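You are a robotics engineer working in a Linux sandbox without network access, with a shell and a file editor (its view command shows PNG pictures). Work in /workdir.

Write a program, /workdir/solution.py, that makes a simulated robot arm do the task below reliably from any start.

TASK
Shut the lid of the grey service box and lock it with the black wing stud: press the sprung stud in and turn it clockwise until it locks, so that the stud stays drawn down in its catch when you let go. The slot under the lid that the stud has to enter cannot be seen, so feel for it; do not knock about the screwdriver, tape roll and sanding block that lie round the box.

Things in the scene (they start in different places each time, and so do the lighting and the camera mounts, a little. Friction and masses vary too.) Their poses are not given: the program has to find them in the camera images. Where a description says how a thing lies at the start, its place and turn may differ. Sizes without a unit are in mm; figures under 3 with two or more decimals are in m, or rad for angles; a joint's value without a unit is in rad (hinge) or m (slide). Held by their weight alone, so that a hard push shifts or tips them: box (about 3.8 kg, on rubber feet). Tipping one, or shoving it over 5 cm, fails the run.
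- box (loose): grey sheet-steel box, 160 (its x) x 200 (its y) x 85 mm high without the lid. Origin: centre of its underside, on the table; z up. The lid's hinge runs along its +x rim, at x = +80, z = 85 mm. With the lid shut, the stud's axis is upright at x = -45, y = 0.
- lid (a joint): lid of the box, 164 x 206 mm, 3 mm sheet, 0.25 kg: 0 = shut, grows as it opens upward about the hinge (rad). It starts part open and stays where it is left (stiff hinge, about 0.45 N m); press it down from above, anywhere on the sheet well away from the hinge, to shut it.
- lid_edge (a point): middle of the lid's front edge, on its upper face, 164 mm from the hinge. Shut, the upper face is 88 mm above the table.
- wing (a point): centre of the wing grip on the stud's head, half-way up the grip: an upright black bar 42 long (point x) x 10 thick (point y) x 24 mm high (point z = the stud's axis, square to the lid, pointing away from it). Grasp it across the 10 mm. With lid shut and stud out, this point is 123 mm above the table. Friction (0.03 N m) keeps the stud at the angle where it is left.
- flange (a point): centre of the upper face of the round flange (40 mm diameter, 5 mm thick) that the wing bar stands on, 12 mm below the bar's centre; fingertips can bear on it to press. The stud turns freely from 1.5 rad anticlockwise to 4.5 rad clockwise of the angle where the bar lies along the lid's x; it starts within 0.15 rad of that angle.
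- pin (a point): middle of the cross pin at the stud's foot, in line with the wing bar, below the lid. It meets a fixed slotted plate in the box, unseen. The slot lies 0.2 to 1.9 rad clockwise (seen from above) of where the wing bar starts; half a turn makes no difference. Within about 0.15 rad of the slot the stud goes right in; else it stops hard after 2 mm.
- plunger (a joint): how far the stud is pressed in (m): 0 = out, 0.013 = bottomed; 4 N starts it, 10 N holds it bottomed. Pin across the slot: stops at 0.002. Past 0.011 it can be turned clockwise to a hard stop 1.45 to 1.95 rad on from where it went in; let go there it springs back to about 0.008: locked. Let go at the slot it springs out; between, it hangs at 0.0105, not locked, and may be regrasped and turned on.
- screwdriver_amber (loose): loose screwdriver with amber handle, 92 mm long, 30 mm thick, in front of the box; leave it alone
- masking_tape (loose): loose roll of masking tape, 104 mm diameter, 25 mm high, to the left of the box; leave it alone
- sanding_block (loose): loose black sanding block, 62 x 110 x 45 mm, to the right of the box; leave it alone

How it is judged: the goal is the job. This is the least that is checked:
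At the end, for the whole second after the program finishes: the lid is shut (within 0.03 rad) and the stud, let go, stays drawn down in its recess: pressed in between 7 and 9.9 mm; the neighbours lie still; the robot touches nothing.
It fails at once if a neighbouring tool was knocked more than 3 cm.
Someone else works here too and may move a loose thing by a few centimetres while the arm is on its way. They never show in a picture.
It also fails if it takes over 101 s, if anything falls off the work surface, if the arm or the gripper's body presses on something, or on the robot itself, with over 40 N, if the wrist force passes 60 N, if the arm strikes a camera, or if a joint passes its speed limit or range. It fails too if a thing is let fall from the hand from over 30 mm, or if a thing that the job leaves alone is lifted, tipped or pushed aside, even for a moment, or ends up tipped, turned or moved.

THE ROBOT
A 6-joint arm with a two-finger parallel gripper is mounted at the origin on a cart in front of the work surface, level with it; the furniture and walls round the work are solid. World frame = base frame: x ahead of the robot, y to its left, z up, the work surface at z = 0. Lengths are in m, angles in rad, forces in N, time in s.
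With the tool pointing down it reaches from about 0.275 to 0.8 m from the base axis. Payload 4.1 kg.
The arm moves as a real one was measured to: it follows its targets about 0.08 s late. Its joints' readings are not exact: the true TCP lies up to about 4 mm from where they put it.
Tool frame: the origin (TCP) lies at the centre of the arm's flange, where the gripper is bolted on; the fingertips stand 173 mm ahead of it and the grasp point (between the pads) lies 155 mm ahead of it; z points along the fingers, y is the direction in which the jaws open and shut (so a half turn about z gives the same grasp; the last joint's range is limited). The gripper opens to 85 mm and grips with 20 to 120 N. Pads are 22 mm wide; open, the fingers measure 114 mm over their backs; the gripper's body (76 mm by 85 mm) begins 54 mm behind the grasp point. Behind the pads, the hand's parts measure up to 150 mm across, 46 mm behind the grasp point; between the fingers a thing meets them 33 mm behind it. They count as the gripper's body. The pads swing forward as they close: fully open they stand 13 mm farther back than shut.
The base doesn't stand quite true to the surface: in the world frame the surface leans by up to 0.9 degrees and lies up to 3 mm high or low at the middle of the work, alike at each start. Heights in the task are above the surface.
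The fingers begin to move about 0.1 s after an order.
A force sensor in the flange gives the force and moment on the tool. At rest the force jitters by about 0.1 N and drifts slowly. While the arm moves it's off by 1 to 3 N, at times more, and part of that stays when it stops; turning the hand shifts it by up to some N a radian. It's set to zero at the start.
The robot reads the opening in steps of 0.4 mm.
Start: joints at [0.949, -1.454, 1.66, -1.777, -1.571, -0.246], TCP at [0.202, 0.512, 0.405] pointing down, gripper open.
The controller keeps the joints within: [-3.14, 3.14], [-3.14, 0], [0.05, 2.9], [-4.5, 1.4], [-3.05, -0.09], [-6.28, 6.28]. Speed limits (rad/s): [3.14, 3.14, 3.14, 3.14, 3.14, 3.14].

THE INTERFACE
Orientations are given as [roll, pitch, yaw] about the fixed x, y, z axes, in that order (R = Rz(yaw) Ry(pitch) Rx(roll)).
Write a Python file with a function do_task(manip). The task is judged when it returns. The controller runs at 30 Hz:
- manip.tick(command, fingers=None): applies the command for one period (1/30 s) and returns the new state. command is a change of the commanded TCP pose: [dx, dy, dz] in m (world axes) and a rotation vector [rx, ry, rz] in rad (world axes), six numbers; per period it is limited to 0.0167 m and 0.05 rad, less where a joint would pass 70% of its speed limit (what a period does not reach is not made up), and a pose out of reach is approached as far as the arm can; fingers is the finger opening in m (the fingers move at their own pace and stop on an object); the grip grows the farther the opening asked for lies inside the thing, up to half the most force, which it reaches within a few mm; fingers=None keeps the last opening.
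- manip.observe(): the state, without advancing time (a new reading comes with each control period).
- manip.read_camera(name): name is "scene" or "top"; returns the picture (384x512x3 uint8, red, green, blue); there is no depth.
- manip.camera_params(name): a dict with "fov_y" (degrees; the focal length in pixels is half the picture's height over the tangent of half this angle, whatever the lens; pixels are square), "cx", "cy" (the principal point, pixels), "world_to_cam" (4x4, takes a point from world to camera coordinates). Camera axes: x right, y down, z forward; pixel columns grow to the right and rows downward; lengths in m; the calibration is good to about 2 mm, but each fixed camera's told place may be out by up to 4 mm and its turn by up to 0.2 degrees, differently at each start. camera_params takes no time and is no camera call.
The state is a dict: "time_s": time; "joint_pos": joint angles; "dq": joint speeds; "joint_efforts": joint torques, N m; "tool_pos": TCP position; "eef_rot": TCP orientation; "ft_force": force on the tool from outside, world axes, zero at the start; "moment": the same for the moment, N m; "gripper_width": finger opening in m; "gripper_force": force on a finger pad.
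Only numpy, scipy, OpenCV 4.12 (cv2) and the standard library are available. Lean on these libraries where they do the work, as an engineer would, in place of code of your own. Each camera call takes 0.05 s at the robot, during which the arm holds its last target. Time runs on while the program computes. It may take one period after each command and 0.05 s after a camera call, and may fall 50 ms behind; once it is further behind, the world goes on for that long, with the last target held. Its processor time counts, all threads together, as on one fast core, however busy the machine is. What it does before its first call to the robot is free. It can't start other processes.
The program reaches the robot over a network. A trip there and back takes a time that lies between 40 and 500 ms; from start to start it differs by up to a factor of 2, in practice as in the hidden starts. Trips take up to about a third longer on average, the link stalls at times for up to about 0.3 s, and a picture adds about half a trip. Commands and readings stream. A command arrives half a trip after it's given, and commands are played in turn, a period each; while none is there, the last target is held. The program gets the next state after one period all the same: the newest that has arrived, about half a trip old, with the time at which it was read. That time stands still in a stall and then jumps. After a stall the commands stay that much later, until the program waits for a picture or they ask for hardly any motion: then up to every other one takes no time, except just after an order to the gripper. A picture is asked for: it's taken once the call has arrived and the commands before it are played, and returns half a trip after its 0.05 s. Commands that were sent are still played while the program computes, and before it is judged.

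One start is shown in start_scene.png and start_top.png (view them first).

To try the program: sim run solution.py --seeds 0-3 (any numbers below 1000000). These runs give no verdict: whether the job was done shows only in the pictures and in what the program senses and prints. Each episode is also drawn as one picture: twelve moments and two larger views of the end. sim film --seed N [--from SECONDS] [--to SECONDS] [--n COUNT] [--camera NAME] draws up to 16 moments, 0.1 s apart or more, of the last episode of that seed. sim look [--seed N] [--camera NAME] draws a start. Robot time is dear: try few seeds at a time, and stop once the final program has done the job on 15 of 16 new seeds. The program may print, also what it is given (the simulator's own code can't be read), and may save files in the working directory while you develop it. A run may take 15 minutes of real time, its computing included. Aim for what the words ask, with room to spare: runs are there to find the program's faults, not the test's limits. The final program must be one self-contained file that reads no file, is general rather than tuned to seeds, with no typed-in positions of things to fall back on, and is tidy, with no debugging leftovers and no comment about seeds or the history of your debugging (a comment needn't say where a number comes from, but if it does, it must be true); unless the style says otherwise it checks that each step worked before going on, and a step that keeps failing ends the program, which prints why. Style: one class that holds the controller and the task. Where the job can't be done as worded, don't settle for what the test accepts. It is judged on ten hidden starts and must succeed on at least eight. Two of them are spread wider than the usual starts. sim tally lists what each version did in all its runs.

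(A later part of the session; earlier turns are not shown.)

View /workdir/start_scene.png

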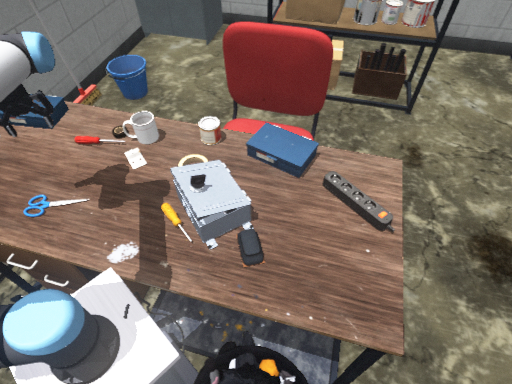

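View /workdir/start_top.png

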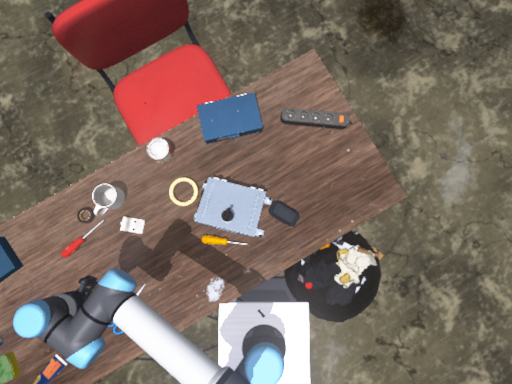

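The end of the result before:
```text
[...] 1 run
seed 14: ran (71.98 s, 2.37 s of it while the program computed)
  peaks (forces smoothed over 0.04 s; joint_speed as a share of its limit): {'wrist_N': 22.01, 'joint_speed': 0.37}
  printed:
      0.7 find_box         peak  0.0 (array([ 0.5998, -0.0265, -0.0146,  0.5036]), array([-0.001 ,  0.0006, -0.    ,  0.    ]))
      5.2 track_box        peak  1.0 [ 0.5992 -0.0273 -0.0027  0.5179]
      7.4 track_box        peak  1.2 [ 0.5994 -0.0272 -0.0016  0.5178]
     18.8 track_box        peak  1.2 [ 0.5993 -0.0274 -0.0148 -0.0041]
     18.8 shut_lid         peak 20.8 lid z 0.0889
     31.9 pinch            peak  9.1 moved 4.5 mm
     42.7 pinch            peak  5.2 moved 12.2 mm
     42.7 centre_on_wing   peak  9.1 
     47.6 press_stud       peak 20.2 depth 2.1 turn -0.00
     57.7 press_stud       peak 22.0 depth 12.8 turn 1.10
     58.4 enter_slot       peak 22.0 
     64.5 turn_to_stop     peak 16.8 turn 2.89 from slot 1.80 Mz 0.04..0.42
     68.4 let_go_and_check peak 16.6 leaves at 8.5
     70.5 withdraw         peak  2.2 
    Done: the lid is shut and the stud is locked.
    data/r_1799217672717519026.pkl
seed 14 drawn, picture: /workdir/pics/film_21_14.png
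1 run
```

```bash
cd /workdir; sed -n 1,345p solution.py
```

```text
"""Shut the lid of the service box and lock it with the wing stud.

The cameras place the box to a few millimetres by fitting its outline; all that
is finer (lid height, stud axis, slot, end stop, catch) is found by touch.
The hand points straight down throughout.  Units: m, rad, N, s.
A box pose is (x, y, yaw, lid angle).  Clockwise from above is falling yaw.
"""
from itertools import product

import cv2
import numpy as np
from scipy.ndimage import percentile_filter
from scipy.optimize import minimize
from scipy.spatial.transform import Rotation

# Box.  Solids and points are in the lid's frame, whose origin is on the hinge.
HINGE = np.array([0.080, 0.0, 0.085])
STUD_X = -0.125
BAR_LENGTH, BAR_THICKNESS = 0.042, 0.010
BODY = np.array(list(product((-0.160, 0.0), (-0.100, 0.100), (-0.085, 0.0))))
LID = np.array(list(product((-0.164, 0.0), (-0.103, 0.103), (0.0, 0.003))))
BAR = np.array(list(product((STUD_X - 0.021, STUD_X + 0.021), (-0.005, 0.005), (0.026, 0.050))))
FLANGE = np.array([(STUD_X + 0.020 * np.cos(a), 0.020 * np.sin(a), z)
                   for a in np.arange(16) * np.pi / 8 for z in (0.021, 0.026)])
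FLANGE_CENTRE = np.array([STUD_X, 0.0, 0.026])
PUSH_SPOT = np.array([-0.135, 0.060, 0.003])
HOVER_ANGLE = 0.25
FLANGE_OVER_LID = 0.023

# Stud.  Turns are clockwise from where the bar lies along the lid's x.
STROKE = 0.013
SPRING_OUT, SPRING_BOTTOMED = 4.0, 10.0
LAST_SLOT_TURN = 2.25
LAST_STOP_TURN = 4.3

# Robot.
PERIOD = 1 / 30
TIP_LENGTH = 0.173
DH_TABLE = ((0.163, 0.0, np.pi / 2), (0.0, -0.425, 0.0), (0.0, -0.392, 0.0),
            (0.134, 0.0, np.pi / 2), (0.100, 0.0, -np.pi / 2), (0.100, 0.0, 0.0))
ARM_RADIUS, HAND_RADIUS = 0.075, 0.045
PRESS_STIFFNESS = 18e3  # load against commanded height
HAND_STIFFNESS = 35e3  # load against measured height
PINCH_STIFFNESS = 8e3  # sideways, on one finger
FORCE_LIMIT = 40.0
TIME_LIMIT = 96.0
TRIES = 3

# Pictures are fitted in a window of this half size (pixels), enlarged by ZOOM.
WINDOW, ZOOM = 80, 3
LID_ANGLES = np.arange(0.0, 1.1, 0.05)


class Fault(Exception):
    """A step did not have the effect it should have."""


class BoxLocker:
    """The arm's controller and the task it carries out."""

    def __init__(self, manip):
        self.manip = manip
        self.state = manip.observe()
        # Commanded fingertip position, hand yaw (not wrapped) and finger opening.
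        self.tip = self.state["tool_pos"] - [0, 0, TIP_LENGTH]
        self.yaw = self.state["eef_rot"][2]
        self.opening = self.state["gripper_width"]
        self.home = self.tip.copy()
        self.force_zero = np.zeros(3)
        self.box = None
        self.camera_shift = {}
        self.flange_z = None
        self.start_yaw = None
        self.slot_yaw = None

    # ------------------------------------------------------------------ task

    def run(self):
        try:
            self.attempt(self.shut_lid, recover=self.go_home)
            self.attempt(self.centre_on_wing, recover=self.look_again)
            self.attempt(self.lock_stud, recover=self.reset_grasp)
            outcome = "Done: the lid is shut and the stud is locked."
        except (Fault, TimeoutError) as reason:
            outcome = f"Gave up: {reason}."
        self.withdraw()
        print(outcome)

    def attempt(self, stage, recover):
        for tries_left in reversed(range(TRIES)):
            try:
                return stage()
            except Fault as fault:
                if not tries_left:
                    raise
                print(f"Trying again: {fault}.")
                recover()

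    def shut_lid(self):
        """Find the box and push its lid down along the arc with the shut fingertips."""
        self.find_box()
        clear_z = self.on_lid(self.box, np.vstack([LID, BAR]))[:, 2].max() + 0.04
        self.set_opening(0.0)
        self.move([*self.push_point(self.box[3])[:2], max(clear_z, self.tip[2])],
                  self.bar_yaw() + np.pi / 2)
        self.track_box()
        self.hover_over_lid()
        self.tare()
        for angle in np.arange(self.box[3] + HOVER_ANGLE, 0.08, -0.008):
            self.step(self.push_point(angle) - self.tip)
            if self.load() > 12.0:
                raise Fault("the lid met something before it was shut")
        self.catch_up()
        if not self.press(lambda: 6.0, floor=self.push_point(0.0)[2] - 0.012, speed=0.003):
            raise Fault("the fingertips did not find the lid")
        self.flange_z = self.contact_z() + FLANGE_OVER_LID
        self.move([*self.tip[:2], self.flange_z + 0.06])
        self.box[3] = 0.0
        self.track_box()
        if self.box[3] > 0.1:
            raise Fault("the lid is still open")

    def hover_over_lid(self):
        """Stop just short of the lid and look again, following the box if it has been moved."""
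        for _ in range(4):
            goal = self.push_point(self.box[3] + HOVER_ANGLE)
            self.move([*goal[:2], max(goal[2], self.tip[2])], self.bar_yaw() + np.pi / 2)
            self.move(goal, speed=0.12)
            self.track_box()
            goal = self.push_point(self.box[3] + HOVER_ANGLE)
            if np.linalg.norm(goal - self.tip) < 0.01:
                return self.move(goal)
            self.move(self.tip + [0, 0, 0.05])
        raise Fault("the box does not stay in one place")

    def centre_on_wing(self):
        """Put the hand's axis on the stud's by pinching the bar both ways."""
        self.box[3] = 0.0
        axis = self.on_lid(self.box, FLANGE_CENTRE)[:2]
        self.set_opening(BAR_LENGTH + 0.024)
        self.move([*axis, self.flange_z + 0.04], self.bar_yaw() + np.pi / 2)
        self.move([*axis, self.flange_z + 0.024])
        self.tare()
        if self.press(lambda: 5.0, floor=self.flange_z + 0.005, speed=0.006):
            raise Fault("a finger came down on the wing")
        self.pinch(BAR_LENGTH)
        self.set_opening(BAR_LENGTH + 0.014)
        self.catch_up()
        self.start_yaw = self.yaw - np.pi / 2
        self.move(self.tip, self.start_yaw)
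        self.set_opening(BAR_THICKNESS + 0.032)
        self.pinch(BAR_THICKNESS)

    def pinch(self, size):
        """Close gently on the bar, giving way sideways until both pads touch it."""
        across = np.array([np.sin(self.yaw), -np.cos(self.yaw), 0.0])
        self.tare()
        for _ in range(4):
            self.creep(lambda: abs(self.force() @ across) > 2.5 or self.state["gripper_force"] > 4.0,
                       close=0.008, duration=(self.opening - size + 0.002) / 0.008)
            push = self.settle() @ across
            gap = self.state["gripper_width"] - size
            gripped = self.state["gripper_force"] > abs(push) / 2 + 2.0
            if gripped and abs(gap) > 0.004:
                break
            offset = push / PINCH_STIFFNESS
            if not gripped and abs(push) > 1.0:
                offset += np.sign(push) * max(gap, 0.0) / 2
            self.move(self.tip + offset * across, speed=0.01)
            if gripped:
                return
            self.catch_up()
        raise Fault("the wing bar is not between the fingers")

    def lock_stud(self):
        self.enter_slot()
        self.turn_to_stop()
        self.let_go_and_check()

    def enter_slot(self):
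        """Press the pin on the plate and turn until it drops through the slot."""
        self.set_opening(BAR_THICKNESS + 0.002)
        self.tare()
        self.press_stud()
        self.set_opening(BAR_THICKNESS - 0.001)
        self.catch_up()
        while self.depth() < 0.0105:
            self.slot_yaw = None
            self.bear(self.spring() + 10.0)
            torque_zero = self.torque()
            turn_left = self.yaw - (self.start_yaw - LAST_SLOT_TURN)
            if not self.creep(lambda: self.load() < self.spring() + 4.0 or self.torque() > torque_zero + 0.3,
                              turn=0.35, duration=turn_left / 0.35):
                raise Fault("the slot was not found")
            # The load already eases as the pin rides over the slot's edge, short of its middle.
            turn_left = self.yaw - (self.felt_yaw() - 0.25)
            self.creep(lambda: self.torque() > torque_zero + 0.3, turn=0.35, duration=turn_left / 0.35)
            self.catch_up()
            self.press_stud()
        self.flange_z = self.contact_z() + STROKE
        self.bear(SPRING_BOTTOMED + 2.0)
        if self.slot_yaw is None:
            self.slot_yaw = self.yaw

    def press_stud(self):
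        """Press the stud in until it meets something harder than its spring."""
        if not self.press(lambda: self.spring() + 5.0, floor=self.flange_z - STROKE - 0.004, speed=0.0025):
            raise Fault("the stud met no stop when pressed")

    def turn_to_stop(self):
        """Turn the bottomed stud clockwise: briskly at first, slowly where the stop can be."""
        torque_zero = self.torque()

        def stopped():
            return self.torque() > torque_zero + 0.25

        for end_yaw, speed in ((self.slot_yaw - 1.25, 0.5), (self.start_yaw - LAST_STOP_TURN, 0.18)):
            if self.creep(stopped, turn=speed, duration=(self.yaw - end_yaw) / speed):
                self.move(self.tip, self.felt_yaw())
                return
            torque_zero = self.torque()
        raise Fault("the stud did not reach its end stop")

    def let_go_and_check(self):
        """Let the stud rise on the fingertips; locked, it leaves them at a depth of 8 mm."""
        self.set_opening(BAR_THICKNESS + 0.005)
        self.catch_up()
        loads = []
        for depth in (0.0094, 0.0066):
            self.move([*self.tip[:2], self.flange_z - depth], speed=0.004)
            loads.append(self.settle()[2])
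        if loads[0] - loads[1] < 3.5:
            raise Fault("the stud does not rest in its catch")

    def reset_grasp(self):
        """Lift off the flange with the bar still between the pads; rewind a failed search."""
        self.set_opening(BAR_THICKNESS + 0.002)
        self.catch_up()
        self.move([*self.tip[:2], self.flange_z + 0.003], speed=0.01)
        if self.slot_yaw is None:
            self.move(self.tip, self.start_yaw + 0.4)

    def go_home(self):
        self.withdraw()
        self.move([*self.tip[:2], max(self.tip[2], self.home[2])])
        self.move([*self.home[:2], self.tip[2]])
        self.catch_up()

    def look_again(self):
        self.withdraw()
        self.set_opening(0.0)
        self.move([*self.push_point(0.0)[:2], self.tip[2]], self.bar_yaw() + np.pi / 2)
        self.track_box()

    def withdraw(self):
        """Open the fingers clear of the bar and rise."""
        self.set_opening(self.opening + 0.012)
        self.catch_up()
        self.move(self.tip + [0, 0, 0.08], speed=0.08, guarded=False)
        self.catch_up()

    def push_point(self, lid_angle):
        return self.on_lid([*self.box[:3], lid_angle], PUSH_SPOT)

    def bar_yaw(self):
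        """The hand yaw along the lid's x that leaves the last joint room for the whole turn."""
        lowest = np.arctan2(self.box[1], self.box[0]) - 1.3
        return lowest + (self.box[2] - lowest) % np.pi

    def depth(self):
        return self.flange_z - self.contact_z()

    def spring(self):
        return np.interp(self.depth(), (0.0, STROKE), (SPRING_OUT, SPRING_BOTTOMED))

    # ------------------------------------------------------ motion and touch

    def send(self, shift=(0.0, 0.0, 0.0), turn=0.0):
        self.state = self.manip.tick([*shift, 0.0, 0.0, turn], self.opening)
        self.tip = self.tip + shift
        self.yaw += turn

    def step(self, shift=(0.0, 0.0, 0.0), turn=0.0):
        """One period of motion; under a dangerous load only rising is allowed."""
        if self.state["time_s"] > TIME_LIMIT:
            raise TimeoutError("out of time")
        if np.linalg.norm(self.force()) > FORCE_LIMIT and shift[2] <= 0.0:
            raise Fault("the force on the hand is too high")
        self.send(shift, turn)

    def set_opening(self, opening):
        self.opening = float(np.clip(opening, 0.0, 0.085))

    def move(self, tip, yaw=None, speed=0.22, guarded=True):
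        """Move in a straight line, easing in and out; speed is the mean speed."""
        shift = np.asarray(tip) - self.tip
        turn = 0.0 if yaw is None else yaw - self.yaw
        distance = np.linalg.norm(shift)
        duration = max(distance / speed, 2.5 * np.sqrt(distance), abs(turn) / 0.75, 3 * PERIOD)
        phase = np.linspace(0.0, np.pi, int(np.ceil(duration / PERIOD)) + 1)
        for share in -np.diff(np.cos(phase)) / 2:
            (self.step if guarded else self.send)(shift * share, turn * share)

    def creep(self, until, duration, sink=0.0, turn=0.0, close=0.0):
        """Sink, turn clockwise or close at a steady rate; True as soon as until() holds.

        The commands wait whenever they run too far ahead of the readings, so a slow
        or stalled link cannot drive the hand much past a contact.
        """
        periods = round(duration / PERIOD)
        while periods > 0:
            if until():
                return True
            ahead = (sink and self.felt_z() - self.tip[2] > 0.0015
                     or turn and self.felt_yaw() - self.yaw > 0.04 + 0.3 * turn
                     or close and self.state["gripper_width"] - self.opening > 0.0035)
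            if ahead:
                self.step()
                continue
            self.set_opening(self.opening - close * PERIOD)
            self.step((0.0, 0.0, -sink * PERIOD), -turn * PERIOD)
            periods -= 1
        return until()

    def press(self, limit, floor, speed):
        """Sink until the load, at rest, passes limit(); False if floor is reached first."""
        while self.tip[2] > floor + speed * PERIOD:
            self.creep(lambda: self.load() > limit(), sink=speed, duration=(self.tip[2] - floor) / speed)
            if self.settle()[2] > limit():
                return True
        return False

    def bear(self, load):
        """Change the load on a hard contact to the one given."""
        self.move(self.tip + [0, 0, (self.load() - load) / PRESS_STIFFNESS])
        self.catch_up()

    def catch_up(self):
        """Wait until every command sent has taken effect, however late the link is running."""
        for _ in range(4):
            self.send()
        self.manip.read_camera("top")  # returns only after the earlier commands have been played
        self.state = self.manip.observe()

    def settle(self):
```

```bash
cd /workdir; cat > bias.py <<'E'
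import pickle,glob,numpy as np
np.set_printoptions(precision=1,suppress=True,linewidth=200)
for f in sorted(glob.glob('data/r_*')):
    log=pickle.load(open(f,'rb'))[0]
    P=[l for l in log if l['ph']=='press_stud']; fz=log[-1]['fz']; y0=P[0]['yaw']
    d=np.array([fz-l['tool_pos'][2]+.173 for l in P]); F=np.array([(l['ft_force']-l['f0'])[2] for l in P])
    m=(d>.005)&(d<.011); ex=F[m]-4-6*d[m]/.013
    e=log[-1]
    print(f[-8:],'in-slot excess %.1f max %.1f'%(ex.mean(),ex.max()),'turn %.2f'%(y0-P[-1]['yaw']),'end bias',e['ft_force']-P[0]['f0'],'turn %.2f'%(y0-e['yaw']), 'z range raw', np.ptp([l['f0'][2] for l in log]).round(1))
E
python3 bias.py
```

```text
5891.pkl in-slot excess -0.5 max -0.1 turn 0.74 end bias [-3.7  0.7  0. ] turn 2.53 z range raw 0.3
0621.pkl in-slot excess -0.6 max -0.2 turn 1.18 end bias [-0.4  4.7 -0.4] turn 2.96 z range raw 0.2
1994.pkl in-slot excess -2.0 max -1.7 turn 1.46 end bias [ 9.1 -4.4 -1.8] turn 3.26 z range raw 1.6
7024.pkl in-slot excess -0.4 max -0.1 turn 1.35 end bias [ 1.8 -2.3  0.6] turn 3.15 z range raw 0.3
2089.pkl in-slot excess -0.9 max -0.4 turn 1.51 end bias [-2.  -5.5  0.2] turn 3.31 z range raw 0.3
0509.pkl in-slot excess -0.8 max -0.4 turn 0.58 end bias [ 4.  -6.7  0.1] turn 2.36 z range raw 0.5
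0657.pkl in-slot excess -0.6 max -0.2 turn 0.60 end bias [4.9 1.8 0.1] turn 2.37 z range raw 0.6
3578.pkl in-slot excess -0.9 max -0.5 turn 1.09 end bias [1.2 0.1 0.4] turn 2.89 z range raw 0.2
4879.pkl in-slot excess -1.4 max -1.0 turn 0.97 end bias [-5.8  0.7  0.3] turn 2.75 z range raw 0.8
6540.pkl in-slot excess -4.0 max -0.7 turn 1.72 end bias [4.5 2.7 0.4] turn 2.37 z range raw 0.5
3573.pkl in-slot excess -0.7 max -0.3 turn 1.35 end bias [ 3.1 -3.1  0.2] turn 3.15 z range raw 0.6
7218.pkl in-slot excess -0.9 max -0.6 turn 1.07 end bias [ 0.9 -1.   0.1] turn 2.86 z range raw 1.5
4371.pkl in-slot excess 0.0 max 2.7 turn 0.23 end bias [4.  0.9 1.1] turn 1.93 z range raw 0.4
9026.pkl in-slot excess -1.1 max -0.8 turn 1.10 end bias [ 1.2 -1.   0.5] turn 2.89 z range raw 0.2
```

```bash
cd /workdir; python3 - <<'E'
s=open('solution.py').read()
def rep(a,b):
    global s
    assert s.count(a)==1,a
    s=s.replace(a,b)
rep("# Box.  Solids and points are in the lid's frame, whose origin is on the hinge.","# Box.  HINGE is in the box's frame; the other points are in the lid's, whose origin is HINGE.")
rep("HOVER_ANGLE = 0.25\n","HOVER_ANGLE = 0.25  # the push starts this far round the hinge from the lid\n")
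rep("FORCE_LIMIT = 40.0","FORCE_LIMIT = 45.0")
rep("""        self.camera_shift = {}
        self.flange_z = None
        self.start_yaw = None
        self.slot_yaw = None
""","""        self.camera_shift = {}  # by camera: its idea of the box pose less the mean of both
        self.flange_z = None  # fingertip height on the flange, lid shut and stud out
        self.start_yaw = None  # hand yaw along the bar before it is turned
        self.slot_yaw = None  # hand yaw at which the stud went in
""")
rep('''                return self.move(goal)
''','''                self.move(goal)
                return
''')
rep('''        def stopped():
            return self.torque() > torque_zero + 0.25

''','')
rep('''        torque_zero = self.torque()

        for end_yaw''','''        for end_yaw''')
rep('''            if self.creep(stopped, turn=speed, duration=(self.yaw - end_yaw) / speed):
                self.move(self.tip, self.felt_yaw())
                return
            torque_zero = self.torque()
''','''            limit = self.torque() + 0.25
            if self.creep(lambda: self.torque() > limit, turn=speed, duration=(self.yaw - end_yaw) / speed):
                self.move(self.tip, self.felt_yaw())
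                return
''')
rep('''        if loads[0] - loads[1] < 3.5:
''','''        print(f"The stud bears {loads[0] - loads[1]:.1f} N more at 9.4 mm deep than at 6.6 mm.")
        if loads[0] - loads[1] < 3.5:
''')
open('solution.py','w').write(s)
E
sim run solution.py --seeds 1000-1007
```

```text
seed 1000: ran (67.76 s, 2.26 s of it while the program computed)
  peaks (forces smoothed over 0.04 s; joint_speed as a share of its limit): {'wrist_N': 26.7, 'joint_speed': 0.38}
  printed:
    The stud bears 6.7 N more at 9.4 mm deep than at 6.6 mm.
    Done: the lid is shut and the stud is locked.
seed 1001: ran (64.71 s, 2.23 s of it while the program computed)
  peaks (forces smoothed over 0.04 s; joint_speed as a share of its limit): {'wrist_N': 24.0, 'joint_speed': 0.38}
  printed:
    The stud bears 7.0 N more at 9.4 mm deep than at 6.6 mm.
    Done: the lid is shut and the stud is locked.
seed 1002: ran (69.28 s, 1.77 s of it while the program computed)
  peaks (forces smoothed over 0.04 s; joint_speed as a share of its limit): {'wrist_N': 22.71, 'joint_speed': 0.37}
  printed:
    The stud bears 7.0 N more at 9.4 mm deep than at 6.6 mm.
    Done: the lid is shut and the stud is locked.
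seed 1003: ran (62.86 s, 2.43 s of it while the program computed)
  peaks (forces smoothed over 0.04 s; joint_speed as a share of its limit): {'wrist_N': 28.02, 'joint_speed': 0.37}
  printed:
    The stud bears 6.9 N more at 9.4 mm deep than at 6.6 mm.
    Done: the lid is shut and the stud is locked.
seed 1004: ran (61.47 s, 3.19 s of it while the program computed)
  peaks (forces smoothed over 0.04 s; joint_speed as a share of its limit): {'wrist_N': 24.46, 'joint_speed': 0.37}
  printed:
    The stud bears 6.6 N more at 9.4 mm deep than at 6.6 mm.
    Done: the lid is shut and the stud is locked.
seed 1005: ran (62.96 s, 2.92 s of it while the program computed)
  peaks (forces smoothed over 0.04 s; joint_speed as a share of its limit): {'wrist_N': 24.59, 'joint_speed': 0.37}
  printed:
    The stud bears 7.0 N more at 9.4 mm deep than at 6.6 mm.
    Done: the lid is shut and the stud is locked.
seed 1006: ran (65.71 s, 2.24 s of it while the program computed)
  peaks (forces smoothed over 0.04 s; joint_speed as a share of its limit): {'wrist_N': 29.96, 'joint_speed': 0.37}
  printed:
    The stud bears 7.0 N more at 9.4 mm deep than at 6.6 mm.
    Done: the lid is shut and the stud is locked.
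seed 1007: ran (66.51 s, 2.5 s of it while the program computed)
  peaks (forces smoothed over 0.04 s; joint_speed as a share of its limit): {'wrist_N': 26.04, 'joint_speed': 0.47}
  printed:
    The stud bears 6.9 N more at 9.4 mm deep than at 6.6 mm.
    Done: the lid is shut and the stud is locked.
seed 1000 drawn, picture: /workdir/pics/film_29_1000.png
seed 1001 drawn, picture: /workdir/pics/film_29_1001.png
seed 1002 drawn, picture: /workdir/pics/film_29_1002.png
seed 1003 drawn, picture: /workdir/pics/film_29_1003.png
seed 1004 drawn, picture: /workdir/pics/film_29_1004.png
seed 1005 drawn, picture: /workdir/pics/film_29_1005.png
seed 1006 drawn, picture: /workdir/pics/film_29_1006.png
seed 1007 drawn, picture: /workdir/pics/film_29_1007.png
8 run
```

```bash
cd /workdir; sim run solution.py --seeds 1008-1015; sim tally
cat > ends.py <<'E'
import cv2,glob,numpy as np,sys
T=[]
for s in range(int(sys.argv[1]),int(sys.argv[1])+8):
    im=cv2.imread(glob.glob('pics/film_*_%d.png'%s)[0])
    a=cv2.resize(im[0:225,0:300],(600,450),interpolation=cv2.INTER_CUBIC)[170:350,160:460]; b=im[675:,600:][170:350,160:460]
    t=cv2.convertScaleAbs(cv2.resize(np.hstack([a,b]),None,fx=1.6,fy=1.6,interpolation=cv2.INTER_CUBIC),alpha=1.6); cv2.putText(t,str(s),(5,20),0,.7,(0,255,255),2); T.append(t)
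cv2.imwrite(sys.argv[2],np.vstack([np.hstack(T[i:i+2]) for i in range(0,8,2)]))
E
python3 ends.py 1000 z.png; python3 ends.py 1008 z2.png
```

View /workdir/z.png

View /workdir/z2.png

```text
seed 1008: ran (68.68 s, 2.15 s of it while the program computed)
  peaks (forces smoothed over 0.04 s; joint_speed as a share of its limit): {'wrist_N': 24.21, 'joint_speed': 0.37}
  printed:
    The stud bears 6.8 N more at 9.4 mm deep than at 6.6 mm.
    Done: the lid is shut and the stud is locked.
seed 1009: ran (67.0 s, 1.82 s of it while the program computed)
  peaks (forces smoothed over 0.04 s; joint_speed as a share of its limit): {'wrist_N': 23.11, 'joint_speed': 0.37}
  printed:
    The stud bears 6.7 N more at 9.4 mm deep than at 6.6 mm.
    Done: the lid is shut and the stud is locked.
seed 1010: ran (64.23 s, 2.04 s of it while the program computed)
  peaks (forces smoothed over 0.04 s; joint_speed as a share of its limit): {'wrist_N': 22.27, 'joint_speed': 0.37}
  printed:
    The stud bears 6.6 N more at 9.4 mm deep than at 6.6 mm.
    Done: the lid is shut and the stud is locked.
seed 1011: ran (67.73 s, 1.95 s of it while the program computed)
  peaks (forces smoothed over 0.04 s; joint_speed as a share of its limit): {'wrist_N': 28.09, 'joint_speed': 0.37}
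  printed:
    The stud bears 6.7 N more at 9.4 mm deep than at 6.6 mm.
    Done: the lid is shut and the stud is locked.
seed 1012: ran (70.58 s, 2.24 s of it while the program computed)
  peaks (forces smoothed over 0.04 s; joint_speed as a share of its limit): {'wrist_N': 29.52, 'joint_speed': 0.37}
  printed:
    The stud bears 6.7 N more at 9.4 mm deep than at 6.6 mm.
    Done: the lid is shut and the stud is locked.
seed 1013: ran (66.47 s, 1.96 s of it while the program computed)
  peaks (forces smoothed over 0.04 s; joint_speed as a share of its limit): {'wrist_N': 22.17, 'joint_speed': 0.42}
  printed:
    The stud bears 6.7 N more at 9.4 mm deep than at 6.6 mm.
    Done: the lid is shut and the stud is locked.
seed 1014: ran (65.9 s, 1.87 s of it while the program computed)
  peaks (forces smoothed over 0.04 s; joint_speed as a share of its limit): {'wrist_N': 21.39, 'joint_speed': 0.37}
  printed:
    The stud bears 6.4 N more at 9.4 mm deep than at 6.6 mm.
    Done: the lid is shut and the stud is locked.
seed 1015: ran (67.07 s, 2.52 s of it while the program computed)
  peaks (forces smoothed over 0.04 s; joint_speed as a share of its limit): {'wrist_N': 25.35, 'joint_speed': 0.38}
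  printed:
    The stud bears 7.0 N more at 9.4 mm deep than at 6.6 mm.
    Done: the lid is shut and the stud is locked.
seed 1008 drawn, picture: /workdir/pics/film_37_1008.png
seed 1009 drawn, picture: /workdir/pics/film_37_1009.png
seed 1010 drawn, picture: /workdir/pics/film_37_1010.png
seed 1011 drawn, picture: /workdir/pics/film_37_1011.png
seed 1012 drawn, picture: /workdir/pics/film_37_1012.png
seed 1013 drawn, picture: /workdir/pics/film_37_1013.png
seed 1014 drawn, picture: /workdir/pics/film_37_1014.png
seed 1015 drawn, picture: /workdir/pics/film_37_1015.png
8 run
version 1, grab.py: 6 runs, on seeds 0-5; peak wrist force 0 N, highest fall 0 mm, largest shift of a thing to be left alone 0 mm
version 2, exp1.py: 1 runs, on seeds 1; peak wrist force 31 N, highest fall 0 mm, largest shift of a thing to be left alone 0 mm
version 3, dev.py: 3 runs, on seeds 2-4; peak wrist force 26 N, highest fall 0 mm, largest shift of a thing to be left alone 0 mm
version 4, dev.py: 6 runs, on seeds 10-15; peak wrist force 28 N, highest fall 0 mm, largest shift of a thing to be left alone 0 mm
version 5, devA.py: 1 runs, on seeds 11; peak wrist force 26 N, highest fall 0 mm, largest shift of a thing to be left alone 0 mm
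version 6, devB.py: 1 runs, on seeds 12; peak wrist force 24 N, highest fall 0 mm, largest shift of a thing to be left alone 0 mm
version 7, devC.py: 1 runs, on seeds 14; peak wrist force 21 N, highest fall 0 mm, largest shift of a thing to be left alone 0 mm
version 8, devD.py: 1 runs, on seeds 11; peak wrist force 26 N, highest fall 0 mm, largest shift of a thing to be left alone 0 mm
version 9, devC.py: 1 runs, on seeds 14; peak wrist force 22 N, highest fall 0 mm, largest shift of a thing to be left alone 0 mm
version 10, solution.py as it stands: 16 runs, on seeds 1000-1015; peak wrist force 30 N, highest fall 0 mm, largest shift of a thing to be left alone 0 mm
```

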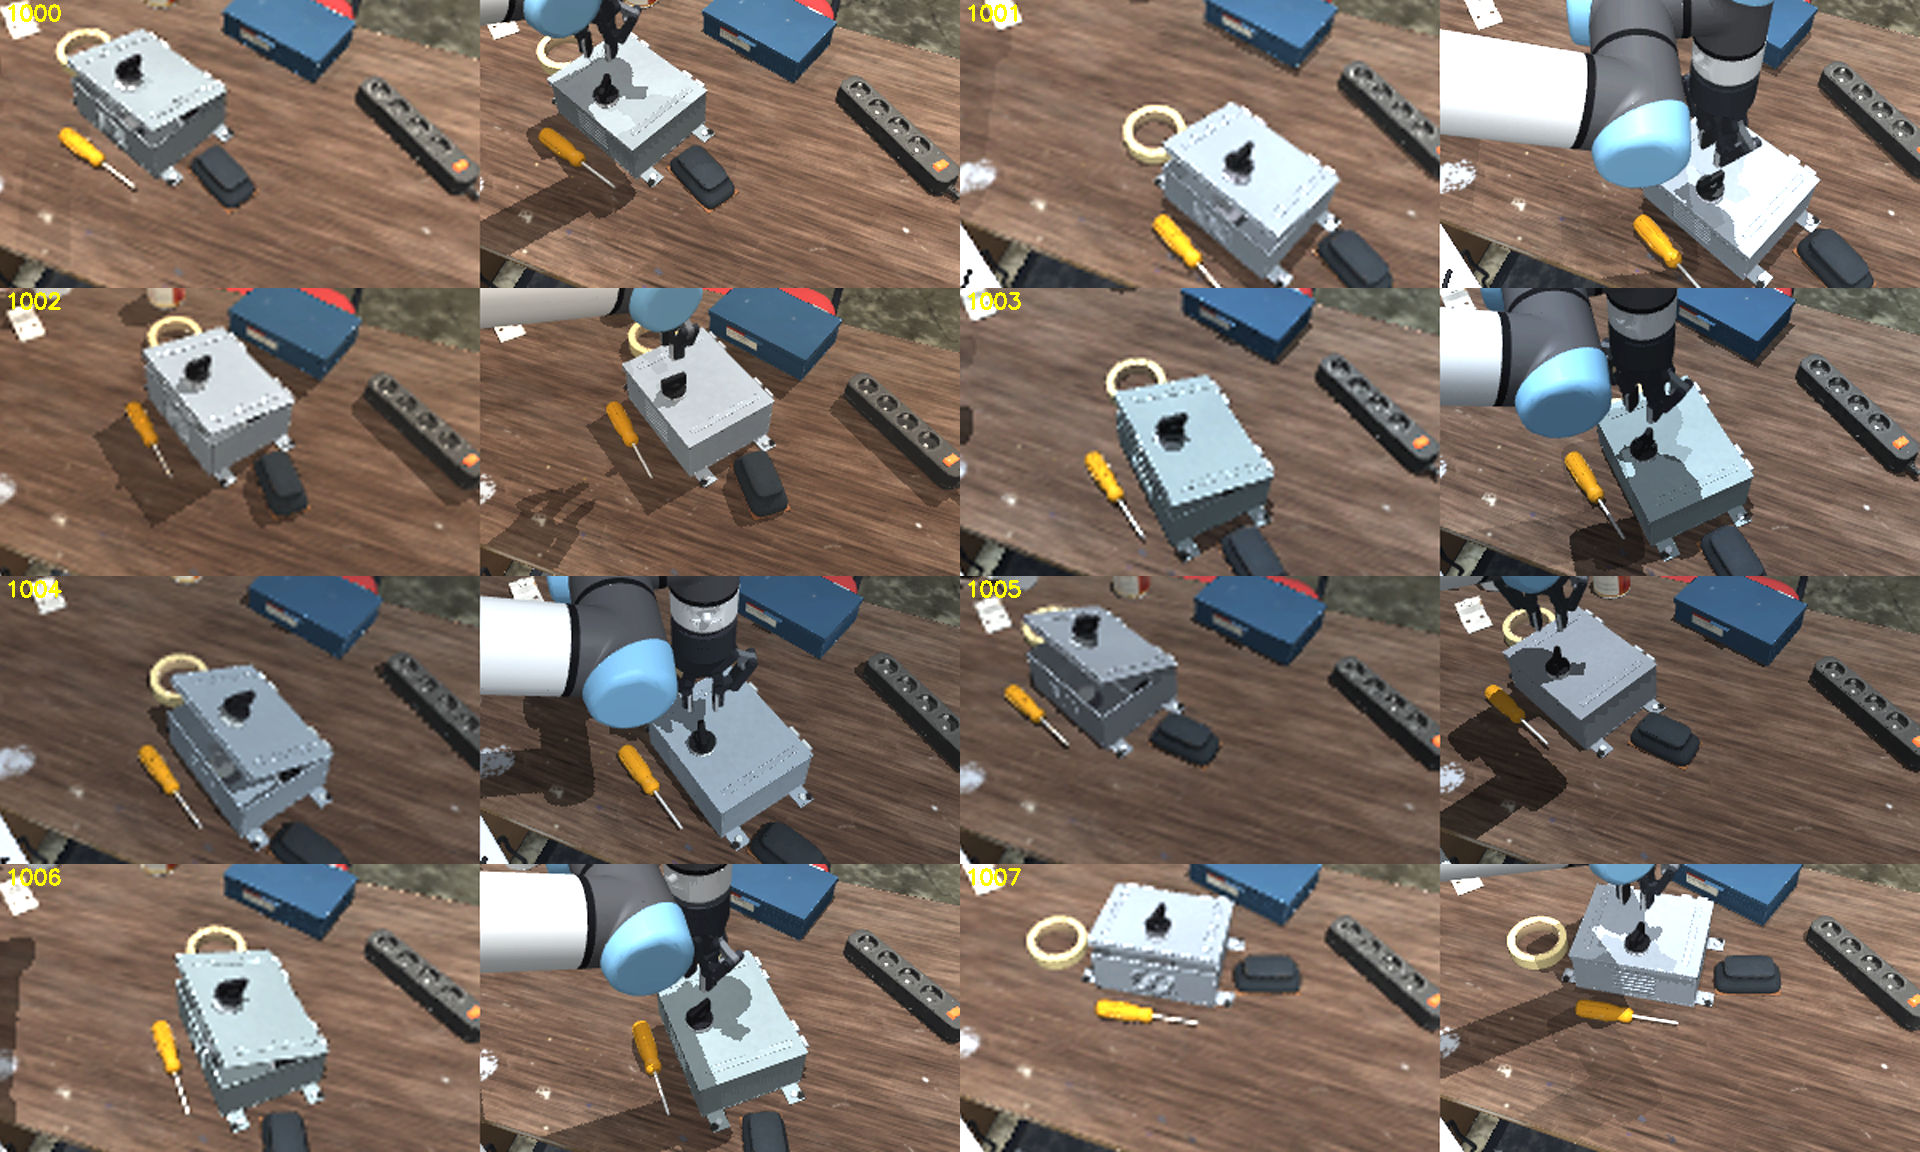

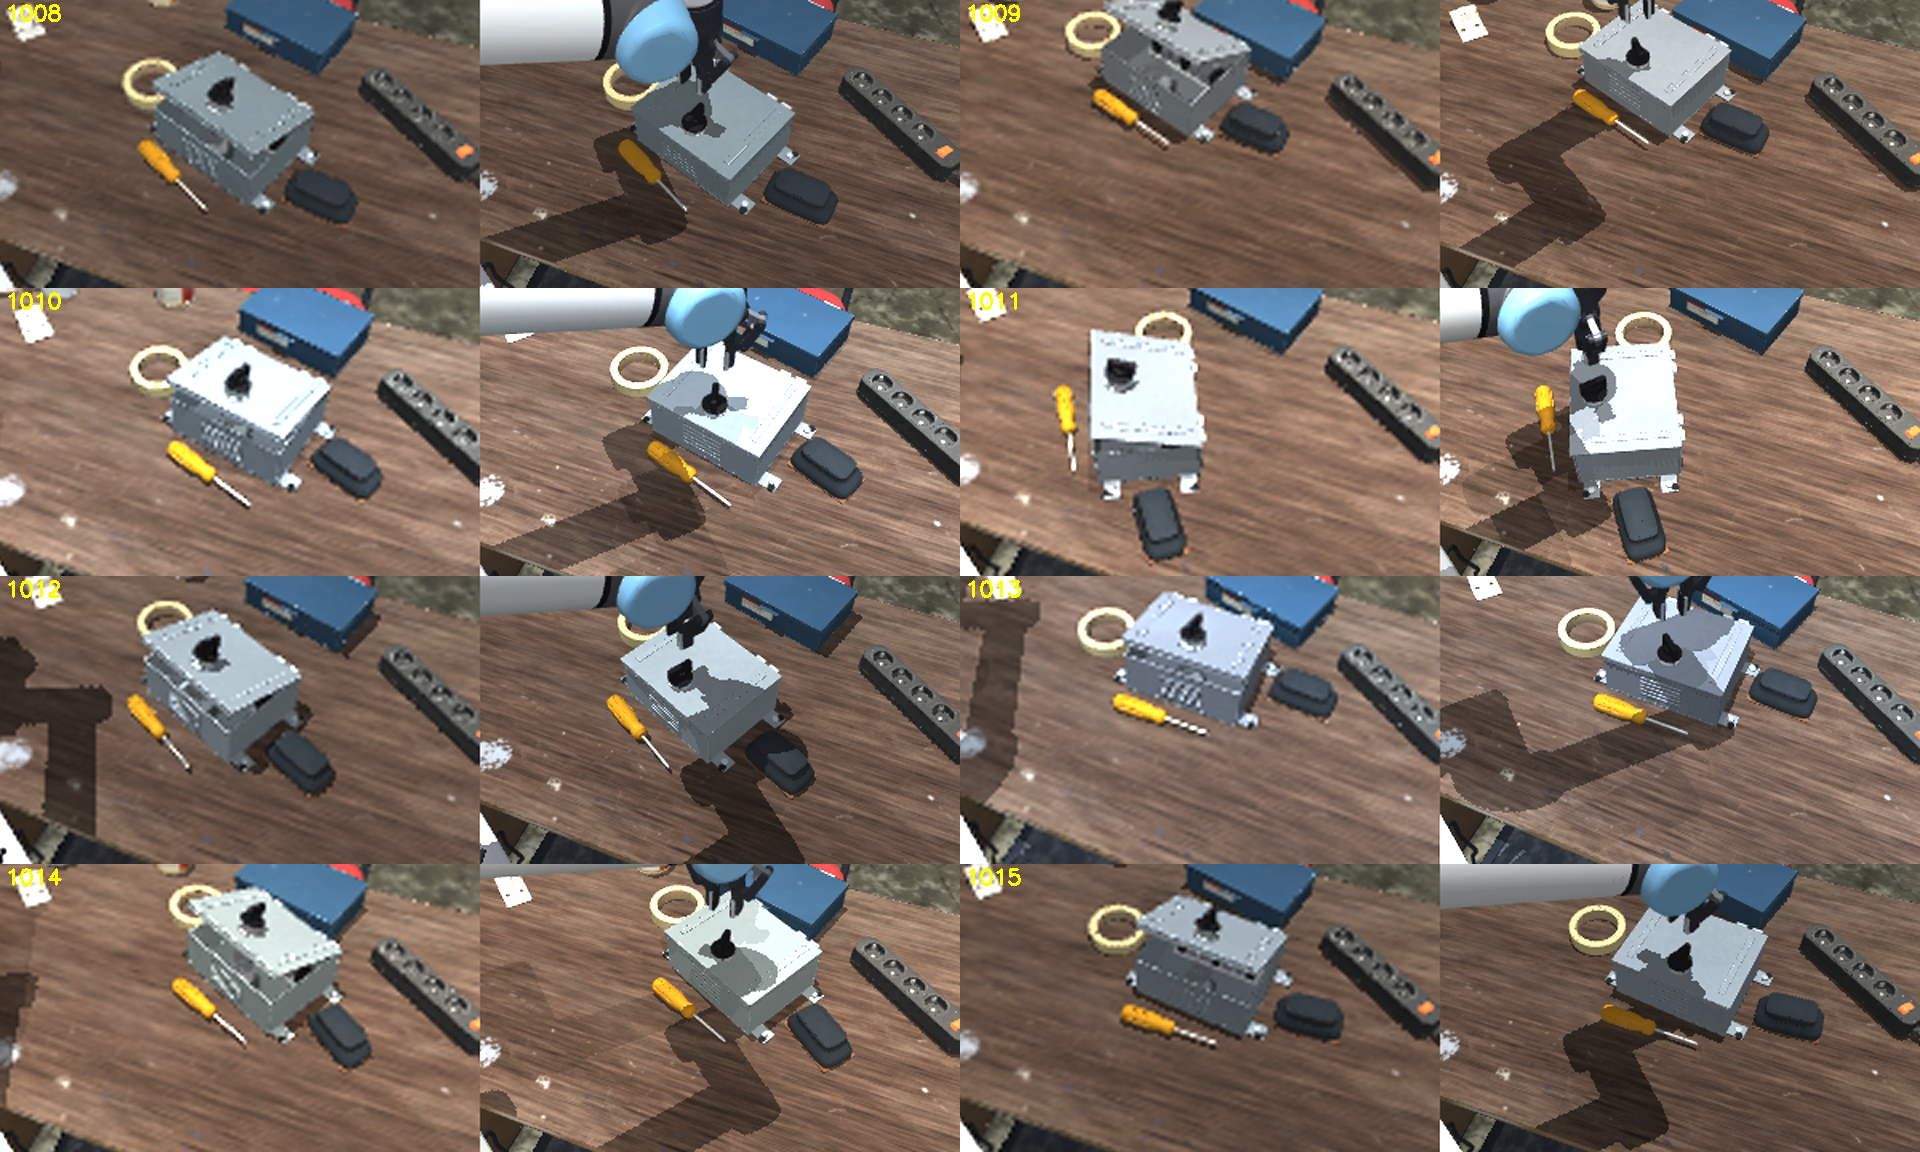

